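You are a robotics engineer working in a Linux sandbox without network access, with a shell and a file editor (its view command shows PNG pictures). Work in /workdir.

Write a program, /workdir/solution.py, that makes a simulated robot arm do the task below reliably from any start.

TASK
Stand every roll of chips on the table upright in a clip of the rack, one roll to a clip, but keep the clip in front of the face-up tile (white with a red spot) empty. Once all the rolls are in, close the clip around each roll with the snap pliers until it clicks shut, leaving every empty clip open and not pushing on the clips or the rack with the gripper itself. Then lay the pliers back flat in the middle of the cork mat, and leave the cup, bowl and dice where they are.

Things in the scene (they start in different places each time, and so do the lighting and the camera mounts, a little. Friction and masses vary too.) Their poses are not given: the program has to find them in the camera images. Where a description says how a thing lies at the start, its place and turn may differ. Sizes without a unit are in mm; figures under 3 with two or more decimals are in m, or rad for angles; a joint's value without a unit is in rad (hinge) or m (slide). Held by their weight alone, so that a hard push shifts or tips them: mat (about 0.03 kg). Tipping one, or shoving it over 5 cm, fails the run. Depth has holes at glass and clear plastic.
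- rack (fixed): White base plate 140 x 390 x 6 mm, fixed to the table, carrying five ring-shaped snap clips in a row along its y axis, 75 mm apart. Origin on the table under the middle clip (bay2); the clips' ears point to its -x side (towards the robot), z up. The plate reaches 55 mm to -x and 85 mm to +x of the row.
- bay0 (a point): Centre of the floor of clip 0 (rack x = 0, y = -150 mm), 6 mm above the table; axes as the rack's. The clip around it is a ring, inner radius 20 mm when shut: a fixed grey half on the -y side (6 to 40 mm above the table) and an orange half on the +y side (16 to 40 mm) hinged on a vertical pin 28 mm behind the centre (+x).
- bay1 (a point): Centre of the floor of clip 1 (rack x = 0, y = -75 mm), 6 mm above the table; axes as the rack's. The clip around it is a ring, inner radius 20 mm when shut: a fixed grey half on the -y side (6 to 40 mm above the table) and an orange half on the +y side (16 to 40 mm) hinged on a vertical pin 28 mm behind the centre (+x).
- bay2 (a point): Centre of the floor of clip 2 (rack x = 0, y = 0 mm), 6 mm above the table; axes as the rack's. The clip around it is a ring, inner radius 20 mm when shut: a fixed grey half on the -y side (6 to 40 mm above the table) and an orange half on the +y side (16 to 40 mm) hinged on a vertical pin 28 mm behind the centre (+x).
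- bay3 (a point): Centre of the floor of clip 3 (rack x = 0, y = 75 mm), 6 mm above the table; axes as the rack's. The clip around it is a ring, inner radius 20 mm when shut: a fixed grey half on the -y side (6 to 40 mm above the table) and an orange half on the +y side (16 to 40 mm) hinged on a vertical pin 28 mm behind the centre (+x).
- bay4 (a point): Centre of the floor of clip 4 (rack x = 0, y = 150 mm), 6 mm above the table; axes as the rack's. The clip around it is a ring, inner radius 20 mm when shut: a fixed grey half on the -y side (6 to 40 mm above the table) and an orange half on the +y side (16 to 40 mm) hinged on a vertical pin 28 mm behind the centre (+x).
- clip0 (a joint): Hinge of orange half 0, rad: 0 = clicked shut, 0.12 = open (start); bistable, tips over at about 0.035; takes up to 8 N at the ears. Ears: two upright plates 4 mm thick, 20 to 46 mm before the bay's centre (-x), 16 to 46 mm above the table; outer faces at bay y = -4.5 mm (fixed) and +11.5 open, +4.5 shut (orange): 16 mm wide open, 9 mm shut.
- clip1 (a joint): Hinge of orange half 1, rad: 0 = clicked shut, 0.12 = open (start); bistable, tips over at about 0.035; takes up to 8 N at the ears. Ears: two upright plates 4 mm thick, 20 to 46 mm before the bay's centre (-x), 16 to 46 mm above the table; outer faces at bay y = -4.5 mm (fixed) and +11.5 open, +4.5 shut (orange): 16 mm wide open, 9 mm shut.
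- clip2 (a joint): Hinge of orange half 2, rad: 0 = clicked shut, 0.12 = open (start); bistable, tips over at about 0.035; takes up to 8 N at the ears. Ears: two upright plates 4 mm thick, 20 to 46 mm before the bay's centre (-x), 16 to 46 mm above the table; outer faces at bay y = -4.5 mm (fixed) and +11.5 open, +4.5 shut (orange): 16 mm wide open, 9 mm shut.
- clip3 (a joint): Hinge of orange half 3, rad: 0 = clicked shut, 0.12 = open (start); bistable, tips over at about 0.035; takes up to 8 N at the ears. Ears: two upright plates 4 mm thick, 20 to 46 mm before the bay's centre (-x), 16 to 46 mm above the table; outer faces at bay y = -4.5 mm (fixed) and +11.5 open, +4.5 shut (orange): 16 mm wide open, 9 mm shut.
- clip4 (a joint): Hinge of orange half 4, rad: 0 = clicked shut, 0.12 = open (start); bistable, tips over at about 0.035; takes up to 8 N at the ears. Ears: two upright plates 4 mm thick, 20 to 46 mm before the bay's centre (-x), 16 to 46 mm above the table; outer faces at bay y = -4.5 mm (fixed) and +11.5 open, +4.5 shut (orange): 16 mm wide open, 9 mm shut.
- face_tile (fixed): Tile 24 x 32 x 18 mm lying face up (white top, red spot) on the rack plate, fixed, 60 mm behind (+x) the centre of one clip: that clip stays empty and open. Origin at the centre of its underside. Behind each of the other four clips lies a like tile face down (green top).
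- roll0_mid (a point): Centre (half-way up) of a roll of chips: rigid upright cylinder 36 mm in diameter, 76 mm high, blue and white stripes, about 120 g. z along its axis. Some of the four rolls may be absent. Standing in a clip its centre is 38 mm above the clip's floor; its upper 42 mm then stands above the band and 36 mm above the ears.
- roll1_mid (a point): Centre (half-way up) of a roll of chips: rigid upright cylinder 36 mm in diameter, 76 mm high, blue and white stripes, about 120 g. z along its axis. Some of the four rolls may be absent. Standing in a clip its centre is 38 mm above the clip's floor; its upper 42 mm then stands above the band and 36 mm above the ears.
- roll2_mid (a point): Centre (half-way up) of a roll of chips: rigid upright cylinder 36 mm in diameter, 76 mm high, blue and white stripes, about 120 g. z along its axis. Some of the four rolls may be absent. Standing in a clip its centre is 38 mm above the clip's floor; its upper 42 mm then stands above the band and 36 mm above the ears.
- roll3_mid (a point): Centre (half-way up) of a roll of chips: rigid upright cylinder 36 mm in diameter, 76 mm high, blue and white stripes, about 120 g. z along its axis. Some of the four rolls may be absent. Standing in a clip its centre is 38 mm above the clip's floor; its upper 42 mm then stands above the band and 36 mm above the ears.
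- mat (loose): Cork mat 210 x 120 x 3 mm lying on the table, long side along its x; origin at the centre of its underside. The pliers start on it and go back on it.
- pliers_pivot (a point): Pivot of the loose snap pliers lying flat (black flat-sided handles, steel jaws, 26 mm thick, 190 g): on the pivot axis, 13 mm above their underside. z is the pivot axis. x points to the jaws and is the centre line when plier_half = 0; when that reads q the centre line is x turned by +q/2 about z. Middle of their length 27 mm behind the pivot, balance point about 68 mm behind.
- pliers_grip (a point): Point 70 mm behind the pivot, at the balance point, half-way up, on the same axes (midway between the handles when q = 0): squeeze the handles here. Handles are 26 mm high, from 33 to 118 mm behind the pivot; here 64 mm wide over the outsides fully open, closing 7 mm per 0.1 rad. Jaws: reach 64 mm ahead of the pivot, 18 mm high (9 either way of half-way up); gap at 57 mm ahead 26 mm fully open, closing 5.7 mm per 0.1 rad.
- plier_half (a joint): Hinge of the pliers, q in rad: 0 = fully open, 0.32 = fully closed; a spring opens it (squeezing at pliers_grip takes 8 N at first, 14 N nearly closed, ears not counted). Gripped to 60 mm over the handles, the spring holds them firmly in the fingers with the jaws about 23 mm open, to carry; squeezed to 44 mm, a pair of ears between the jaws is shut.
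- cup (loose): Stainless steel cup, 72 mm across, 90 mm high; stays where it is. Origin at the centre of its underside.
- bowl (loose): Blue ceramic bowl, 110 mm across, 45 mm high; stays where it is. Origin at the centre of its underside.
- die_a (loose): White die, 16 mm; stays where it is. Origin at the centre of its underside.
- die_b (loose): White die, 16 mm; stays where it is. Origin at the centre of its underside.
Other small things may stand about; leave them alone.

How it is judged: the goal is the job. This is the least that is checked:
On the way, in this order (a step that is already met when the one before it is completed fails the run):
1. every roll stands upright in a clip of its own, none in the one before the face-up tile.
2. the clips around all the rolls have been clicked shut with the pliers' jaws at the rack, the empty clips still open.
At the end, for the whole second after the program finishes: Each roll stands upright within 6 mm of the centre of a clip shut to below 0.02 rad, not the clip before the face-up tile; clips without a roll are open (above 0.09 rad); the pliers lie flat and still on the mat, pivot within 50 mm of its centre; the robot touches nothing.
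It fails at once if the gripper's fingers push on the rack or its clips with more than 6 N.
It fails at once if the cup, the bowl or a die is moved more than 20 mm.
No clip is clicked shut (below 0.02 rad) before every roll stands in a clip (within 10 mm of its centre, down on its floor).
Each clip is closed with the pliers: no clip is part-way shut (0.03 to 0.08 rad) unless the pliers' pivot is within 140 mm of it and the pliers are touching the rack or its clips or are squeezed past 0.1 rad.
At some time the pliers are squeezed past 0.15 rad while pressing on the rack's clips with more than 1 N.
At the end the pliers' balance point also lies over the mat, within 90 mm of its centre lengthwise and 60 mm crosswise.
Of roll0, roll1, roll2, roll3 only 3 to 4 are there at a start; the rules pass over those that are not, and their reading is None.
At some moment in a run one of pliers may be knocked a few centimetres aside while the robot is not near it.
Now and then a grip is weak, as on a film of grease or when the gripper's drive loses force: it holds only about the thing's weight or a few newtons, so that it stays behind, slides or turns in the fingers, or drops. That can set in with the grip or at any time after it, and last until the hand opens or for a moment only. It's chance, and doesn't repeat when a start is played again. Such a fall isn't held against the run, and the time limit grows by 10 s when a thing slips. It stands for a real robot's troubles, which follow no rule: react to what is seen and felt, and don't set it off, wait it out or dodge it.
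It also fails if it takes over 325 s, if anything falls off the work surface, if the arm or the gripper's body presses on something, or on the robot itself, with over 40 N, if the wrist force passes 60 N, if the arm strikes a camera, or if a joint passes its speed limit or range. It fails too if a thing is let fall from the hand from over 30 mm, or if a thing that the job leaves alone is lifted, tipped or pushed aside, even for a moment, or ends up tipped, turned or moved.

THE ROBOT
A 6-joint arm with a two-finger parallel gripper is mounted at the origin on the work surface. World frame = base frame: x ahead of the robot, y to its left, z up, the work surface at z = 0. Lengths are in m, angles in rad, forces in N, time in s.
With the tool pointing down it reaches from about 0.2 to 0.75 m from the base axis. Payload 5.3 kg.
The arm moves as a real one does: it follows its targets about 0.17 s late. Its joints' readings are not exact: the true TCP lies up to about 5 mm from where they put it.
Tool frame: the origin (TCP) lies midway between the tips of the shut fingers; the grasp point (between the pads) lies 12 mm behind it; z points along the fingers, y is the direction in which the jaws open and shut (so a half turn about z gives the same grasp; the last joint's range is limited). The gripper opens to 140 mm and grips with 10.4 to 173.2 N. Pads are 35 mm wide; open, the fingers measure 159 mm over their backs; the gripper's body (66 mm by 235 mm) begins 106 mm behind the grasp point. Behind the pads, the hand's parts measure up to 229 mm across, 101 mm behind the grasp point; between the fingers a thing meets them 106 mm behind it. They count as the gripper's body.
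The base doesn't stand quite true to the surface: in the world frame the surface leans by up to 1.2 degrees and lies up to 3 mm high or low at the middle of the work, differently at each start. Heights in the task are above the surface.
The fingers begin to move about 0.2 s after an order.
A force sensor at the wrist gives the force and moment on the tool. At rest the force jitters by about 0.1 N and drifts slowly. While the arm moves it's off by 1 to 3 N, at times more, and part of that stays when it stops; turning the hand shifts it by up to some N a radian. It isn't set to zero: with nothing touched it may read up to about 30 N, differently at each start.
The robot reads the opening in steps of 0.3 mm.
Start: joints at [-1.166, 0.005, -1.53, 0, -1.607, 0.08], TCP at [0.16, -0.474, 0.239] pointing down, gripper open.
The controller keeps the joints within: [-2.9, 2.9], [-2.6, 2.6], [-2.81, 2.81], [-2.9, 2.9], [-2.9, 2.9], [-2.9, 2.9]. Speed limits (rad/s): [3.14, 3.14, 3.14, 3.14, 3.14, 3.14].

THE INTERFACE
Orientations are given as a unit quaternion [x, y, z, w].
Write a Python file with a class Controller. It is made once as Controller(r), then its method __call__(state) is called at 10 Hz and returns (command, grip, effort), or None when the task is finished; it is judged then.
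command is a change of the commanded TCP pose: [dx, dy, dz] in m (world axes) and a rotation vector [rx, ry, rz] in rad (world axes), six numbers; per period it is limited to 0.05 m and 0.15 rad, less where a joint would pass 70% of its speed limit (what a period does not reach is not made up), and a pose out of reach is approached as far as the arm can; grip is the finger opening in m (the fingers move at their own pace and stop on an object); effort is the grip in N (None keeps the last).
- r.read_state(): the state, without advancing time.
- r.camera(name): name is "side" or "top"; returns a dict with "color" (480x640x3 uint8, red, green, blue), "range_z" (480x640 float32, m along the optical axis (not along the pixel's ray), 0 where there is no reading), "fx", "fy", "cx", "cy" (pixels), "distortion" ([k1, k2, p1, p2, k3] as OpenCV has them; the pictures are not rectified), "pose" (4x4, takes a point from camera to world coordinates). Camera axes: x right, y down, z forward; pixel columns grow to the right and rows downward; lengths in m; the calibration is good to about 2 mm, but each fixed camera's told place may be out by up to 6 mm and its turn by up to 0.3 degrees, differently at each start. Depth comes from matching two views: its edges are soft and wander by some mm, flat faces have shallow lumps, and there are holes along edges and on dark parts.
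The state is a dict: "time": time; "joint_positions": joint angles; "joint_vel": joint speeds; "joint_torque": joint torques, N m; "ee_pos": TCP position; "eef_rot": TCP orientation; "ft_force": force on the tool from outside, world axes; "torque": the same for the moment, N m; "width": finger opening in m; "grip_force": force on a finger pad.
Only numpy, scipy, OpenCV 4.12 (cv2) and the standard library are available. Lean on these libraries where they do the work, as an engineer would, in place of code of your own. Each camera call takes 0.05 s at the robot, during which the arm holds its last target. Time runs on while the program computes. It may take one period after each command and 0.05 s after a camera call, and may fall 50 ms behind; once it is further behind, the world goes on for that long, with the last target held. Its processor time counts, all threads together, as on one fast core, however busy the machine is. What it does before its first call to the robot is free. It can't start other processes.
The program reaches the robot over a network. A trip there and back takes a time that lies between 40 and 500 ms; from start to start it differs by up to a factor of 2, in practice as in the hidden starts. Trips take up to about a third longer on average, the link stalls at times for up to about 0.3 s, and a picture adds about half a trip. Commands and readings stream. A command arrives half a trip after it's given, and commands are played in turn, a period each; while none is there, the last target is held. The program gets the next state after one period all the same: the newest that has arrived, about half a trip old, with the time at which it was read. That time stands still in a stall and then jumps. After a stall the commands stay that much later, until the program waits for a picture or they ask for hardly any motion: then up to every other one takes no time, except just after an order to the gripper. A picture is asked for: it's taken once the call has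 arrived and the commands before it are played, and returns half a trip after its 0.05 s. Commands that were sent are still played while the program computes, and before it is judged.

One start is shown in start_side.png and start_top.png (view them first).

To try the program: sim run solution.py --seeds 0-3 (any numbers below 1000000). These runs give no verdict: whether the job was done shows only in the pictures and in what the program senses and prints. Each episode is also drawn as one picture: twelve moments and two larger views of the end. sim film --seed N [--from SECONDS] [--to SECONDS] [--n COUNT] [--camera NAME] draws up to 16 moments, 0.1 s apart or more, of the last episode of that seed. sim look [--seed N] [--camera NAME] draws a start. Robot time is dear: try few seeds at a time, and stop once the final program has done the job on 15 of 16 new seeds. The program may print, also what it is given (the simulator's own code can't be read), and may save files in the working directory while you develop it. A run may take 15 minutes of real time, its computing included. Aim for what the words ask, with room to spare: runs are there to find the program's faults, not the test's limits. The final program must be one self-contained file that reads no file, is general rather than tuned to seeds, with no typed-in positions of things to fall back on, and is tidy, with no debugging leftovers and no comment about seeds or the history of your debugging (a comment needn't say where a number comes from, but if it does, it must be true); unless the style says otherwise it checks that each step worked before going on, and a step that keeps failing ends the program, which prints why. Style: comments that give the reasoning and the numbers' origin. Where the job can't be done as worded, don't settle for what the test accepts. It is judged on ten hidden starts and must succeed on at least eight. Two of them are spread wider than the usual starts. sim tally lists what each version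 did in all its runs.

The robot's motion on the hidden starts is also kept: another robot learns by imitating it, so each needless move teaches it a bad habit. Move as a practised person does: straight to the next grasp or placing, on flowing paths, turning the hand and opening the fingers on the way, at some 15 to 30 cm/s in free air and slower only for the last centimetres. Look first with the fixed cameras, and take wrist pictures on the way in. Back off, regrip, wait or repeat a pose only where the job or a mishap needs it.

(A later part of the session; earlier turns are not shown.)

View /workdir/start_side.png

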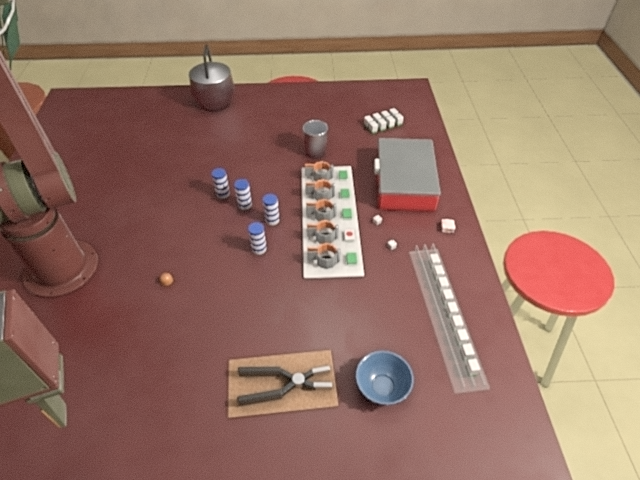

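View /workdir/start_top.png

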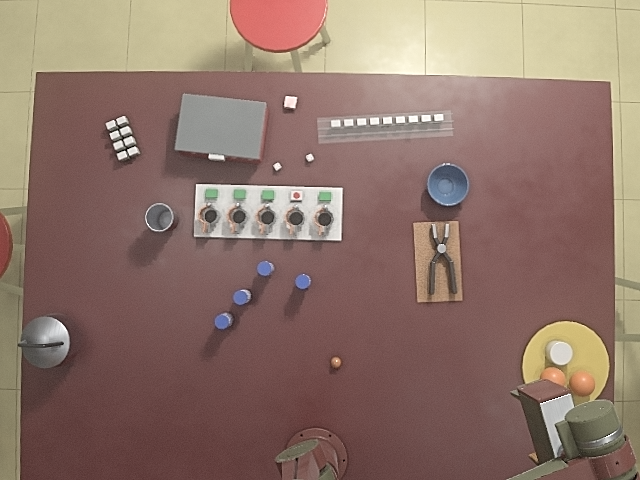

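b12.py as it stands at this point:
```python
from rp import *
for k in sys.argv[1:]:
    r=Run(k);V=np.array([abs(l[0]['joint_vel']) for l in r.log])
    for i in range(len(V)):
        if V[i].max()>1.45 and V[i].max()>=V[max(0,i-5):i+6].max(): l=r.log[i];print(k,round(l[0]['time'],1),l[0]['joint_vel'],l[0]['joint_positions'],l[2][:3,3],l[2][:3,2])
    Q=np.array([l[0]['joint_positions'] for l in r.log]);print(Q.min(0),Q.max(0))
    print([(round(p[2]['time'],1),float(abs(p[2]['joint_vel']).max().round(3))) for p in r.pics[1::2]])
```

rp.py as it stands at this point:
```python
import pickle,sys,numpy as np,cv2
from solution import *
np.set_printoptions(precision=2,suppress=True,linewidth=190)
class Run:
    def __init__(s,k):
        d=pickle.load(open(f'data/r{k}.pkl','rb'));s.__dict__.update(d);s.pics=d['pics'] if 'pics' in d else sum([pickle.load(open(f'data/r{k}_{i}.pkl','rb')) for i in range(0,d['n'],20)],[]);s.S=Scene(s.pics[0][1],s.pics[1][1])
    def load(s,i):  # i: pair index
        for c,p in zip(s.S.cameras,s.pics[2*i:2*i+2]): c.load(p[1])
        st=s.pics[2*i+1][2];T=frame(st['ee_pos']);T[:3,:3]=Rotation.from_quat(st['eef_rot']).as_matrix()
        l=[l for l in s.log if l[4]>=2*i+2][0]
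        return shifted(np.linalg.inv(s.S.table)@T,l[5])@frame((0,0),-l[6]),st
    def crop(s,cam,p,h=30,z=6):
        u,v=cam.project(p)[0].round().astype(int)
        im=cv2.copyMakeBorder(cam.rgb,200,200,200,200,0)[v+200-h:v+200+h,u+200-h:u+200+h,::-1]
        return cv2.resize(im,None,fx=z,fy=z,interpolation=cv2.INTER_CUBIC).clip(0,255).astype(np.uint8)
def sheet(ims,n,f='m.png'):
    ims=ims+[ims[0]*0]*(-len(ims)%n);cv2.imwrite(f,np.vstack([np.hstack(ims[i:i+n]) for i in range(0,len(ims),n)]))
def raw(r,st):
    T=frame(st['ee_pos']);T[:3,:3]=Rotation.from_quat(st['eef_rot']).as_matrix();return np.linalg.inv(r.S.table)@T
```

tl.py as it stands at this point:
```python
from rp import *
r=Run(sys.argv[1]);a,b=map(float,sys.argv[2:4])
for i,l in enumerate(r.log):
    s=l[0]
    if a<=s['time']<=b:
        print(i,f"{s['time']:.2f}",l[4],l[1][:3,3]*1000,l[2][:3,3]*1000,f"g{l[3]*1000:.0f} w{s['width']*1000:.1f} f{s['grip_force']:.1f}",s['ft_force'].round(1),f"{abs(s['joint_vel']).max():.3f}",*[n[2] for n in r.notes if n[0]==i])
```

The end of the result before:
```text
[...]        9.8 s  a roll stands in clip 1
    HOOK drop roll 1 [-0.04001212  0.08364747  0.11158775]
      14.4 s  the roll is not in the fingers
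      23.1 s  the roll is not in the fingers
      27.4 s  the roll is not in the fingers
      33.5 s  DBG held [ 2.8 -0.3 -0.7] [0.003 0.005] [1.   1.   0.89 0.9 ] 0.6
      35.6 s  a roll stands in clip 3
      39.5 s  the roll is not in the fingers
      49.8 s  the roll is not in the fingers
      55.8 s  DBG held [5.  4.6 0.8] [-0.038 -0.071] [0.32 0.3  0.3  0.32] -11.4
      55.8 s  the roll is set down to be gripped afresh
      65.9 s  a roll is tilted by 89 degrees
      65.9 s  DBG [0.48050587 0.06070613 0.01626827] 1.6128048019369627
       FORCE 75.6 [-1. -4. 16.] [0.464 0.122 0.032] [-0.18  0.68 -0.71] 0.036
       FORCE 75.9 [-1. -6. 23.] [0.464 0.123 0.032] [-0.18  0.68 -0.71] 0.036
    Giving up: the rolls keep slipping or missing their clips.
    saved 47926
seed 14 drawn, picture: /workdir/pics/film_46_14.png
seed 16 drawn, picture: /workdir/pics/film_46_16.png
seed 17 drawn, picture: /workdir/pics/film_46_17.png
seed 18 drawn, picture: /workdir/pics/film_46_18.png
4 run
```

```bash
cd /workdir; python3 b12.py 50177 | head -3; cat > b13.py <<'E'
from rp import *
ims=[]
for k,b in (('47926',3),('50130',2)):
  r=Run(k)
  for i in range(3,len(r.pics)//2):
    T,st=r.load(i)
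    if st['time']>(58 if b==3 else 22): break
    s=r.S.standing_rolls();print(k,i,round(st['time']),T[:3,3],round(st['width'],3),[(apply(np.linalg.inv(r.S.rack),t)*1000).round() for t in s])
    im=np.vstack([r.crop(c,r.S.in_bay(b,-.07,0,.04),50,3) for c in r.S.cameras]);cv2.putText(im,str(round(st['time'])),(5,20),0,.7,(0,255,255));ims.append(im)
sheet(ims,6)
E
python3 b13.py; python3 tl.py 47926 36 41 | cut -c1-120 | awk 'NR%2'
```

View /workdir/m.png

```text
50177 68.5 [ 0.67 -0.09 -0.1  -1.1   0.16  2.18] [ 0.57 -0.35 -2.19  0.21 -0.83 -0.45] [0.44 0.31 0.11] [ 0.3   0.38 -0.87]
[-1.17 -0.35 -2.2  -0.66 -1.73 -2.25] [ 1.31  0.56 -1.22  0.71 -0.82  2.37]
[(0.6, 0.002), (4.5, 0.002), (8.6, 0.003), (15.9, 0.002), (17.8, 0.003), (21.6, 0.003), (23.2, 0.001), (36.2, 0.001), (39.5, 0.001), (41.0, 0.002), (48.6, 0.002), (52.4, 0.001), (53.9, 0.001), (66.4, 0.001), (74.0, 0.003), (81.9, 0.002), (86.8, 0.005), (94.0, 0.001), (100.2, 0.002), (105.3, 0.013), (109.5, 0.001), (111.9, 0.001), (115.5, 0.006), (119.7, 0.003), (124.7, 0.002), (127.9, 0.002), (131.2, 0.001), (135.5, 0.002), (143.9, 0.001)]
47926 3 14 [0.61 0.1  0.11] 0.02 [array([ -0., -73.,  82.]), array([-106.,  -54.,   76.])]
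47926 4 16 [0.61 0.1  0.11] 0.062 [array([ -0., -73.,  82.]), array([-106.,  -54.,   76.])]
47926 5 19 [0.3  0.29 0.2 ] 0.062 [array([-34., 132.,  82.]), array([ -0., -73.,  82.]), array([-73., 262.,  76.]), array([-106.,  -54.,   76.])]
47926 6 25 [0.57 0.25 0.15] 0.062 [array([-33., 141.,  82.]), array([ -0., -73.,  82.]), array([-106.,  -54.,   76.]), array([-72., 260.,  76.])]
47926 7 29 [0.57 0.25 0.15] 0.062 [array([-33., 140.,  82.]), array([ -0., -74.,  82.]), array([-106.,  -54.,   76.]), array([-71., 258.,  76.])]
47926 8 33 [0.61 0.1  0.11] 0.036 [array([ -0., -73.,  82.]), array([-106.,  -54.,   76.])]
47926 9 41 [0.58 0.17 0.06] 0.062 [array([-1., 76., 82.]), array([ -0., -73.,  82.]), array([-106.,  -54.,   76.])]
47926 10 45 [0.27 0.33 0.2 ] 0.062 [array([-1., 76., 82.]), array([-28., 141.,  82.]), array([ -0., -73.,  82.]), array([-106.,  -54.,   76.])]
47926 11 51 [0.59 0.17 0.06] 0.062 [array([-1., 74., 82.]), array([ -0., -73.,  82.]), array([-106.,  -54.,   76.]), array([-46., 121.,  82.])]
47926 12 56 [0.59 0.03 0.11] 0.035 [array([ -0., -73.,  82.]), array([-106.,  -54.,   76.])]
50130 3 15 [0.62 0.12 0.11] 0.02 [array([ -0., -74.,  82.]), array([-139.,  192.,   76.]), array([-310.,  113.,   76.])]
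50130 4 17 [0.62 0.12 0.11] 0.062 [array([ -0., -74.,  82.]), array([-139.,  192.,   76.]), array([-310.,  113.,   76.]), array([-31.,  52.,  82.])]
50130 5 21 [0.62 0.12 0.11] 0.038 [array([ -0., -74.,  82.]), array([-139.,  192.,   76.]), array([-310.,  113.,   76.])]
300 36.07 18 [594.31 129.3  107.62] [600.75 104.61  60.21] g62 w50.1 f0.0 [ -9.3 -15.7  -0.2] 0.167
302 36.26 18 [583.49 163.66 102.3 ] [599.58 105.33  79.98] g62 w50.4 f0.0 [ -8.4 -16.5   1.7] 0.235
304 36.47 18 [581.22 170.88  78.41] [595.9  124.8  102.81] g62 w61.7 f0.0 [ -9.3 -16.1   2.4] 0.268
306 36.66 18 [581.22 170.88  62.85] [587.33 156.62 106.52] g62 w62.0 f0.0 [ -7.8 -13.8   4.3] 0.237
308 36.87 18 [581.22 170.88  57.  ] [582.69 171.22  90.32] g62 w62.0 f0.0 [ -9.1 -15.7   1.7] 0.223
310 37.06 18 [581.22 170.88  57.  ] [581.68 170.98  70.6 ] g20 w62.0 f0.0 [ -9.1 -15.9   1. ] 0.134
312 37.27 18 [581.22 170.88  57.  ] [581.31 170.57  59.76] g20 w62.0 f0.0 [ -8.9 -16.    0.9] 0.036
314 37.46 18 [581.22 170.88  57.  ] [581.36 170.48  57.82] g20 w61.5 f0.0 [ -9.  -15.8   1. ] 0.007
316 37.67 18 [581.22 170.88  57.  ] [581.33 170.43  57.6 ] g20 w41.1 f16.6 [ -9.1 -16.8   2.4] 0.001
318 37.83 18 [581.22 170.88  57.  ] [581.35 170.44  57.64] g20 w41.1 f16.6 [ -9.2 -16.9   2.5] 0.001
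320 38.07 18 [581.22 170.88  57.  ] [581.33 170.43  57.61] g20 w41.1 f16.6 [ -9.1 -16.8   2.5] 0.001
322 38.25 18 [581.22 170.88  57.  ] [581.24 170.73  57.61] g20 w41.1 f16.6 [ -9.7 -17.9   2.8] 0.001
324 38.46 18 [581.22 170.88  57.  ] [581.23 170.78  57.63] g20 w41.1 f16.6 [ -9.9 -18.1   3.1] 0.001
326 38.63 18 [581.22 170.88  57.  ] [581.23 170.77  57.65] g20 w41.1 f16.6 [ -9.9 -18.2   2.9] 0.001
328 38.87 18 [581.22 170.88  57.  ] [581.37 170.55  57.48] g20 w41.1 f16.8 [ -9.8 -18.    4.3] 0.013
330 39.07 18 [581.22 170.88  57.  ] [581.42 170.45  57.38] g20 w41.1 f16.9 [ -9.9 -17.5   4.7] 0.001
332 39.25 18 [581.22 170.88  57.  ] [581.44 170.48  57.39] g20 w41.1 f16.9 [-10.1 -17.3   4.6] 0.001
334 39.47 18 [581.22 170.88  57.  ] [581.45 170.45  57.41] g20 w41.1 f16.9 [-10.  -17.5   4.7] 0.001
336 39.64 18 [581.22 170.88  57.  ] [581.43 170.43  57.4 ] g62 w41.1 f16.9 [-10.  -17.3   4.6] 0.001
338 39.87 18 [581.22 170.88  57.  ] [581.47 170.44  57.42] g62 w41.1 f16.9 [-10.1 -17.5   4.6] 0.001
340 40.07 18 [581.22 170.88  57.  ] [581.28 170.62  57.02] g62 w58.3 f0.0 [ -8.8 -15.8   1.1] 0.006
342 40.25 18 [581.22 170.88  57.  ] [581.2  170.78  56.87] g62 w62.0 f0.0 [ -9.  -15.7   1.2] 0.003
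344 40.47 20 [581.22 170.88  58.67] [581.16 170.79  56.81] g62 w62.0 f0.0 [ -8.9 -15.9   1.2] 0.001
```

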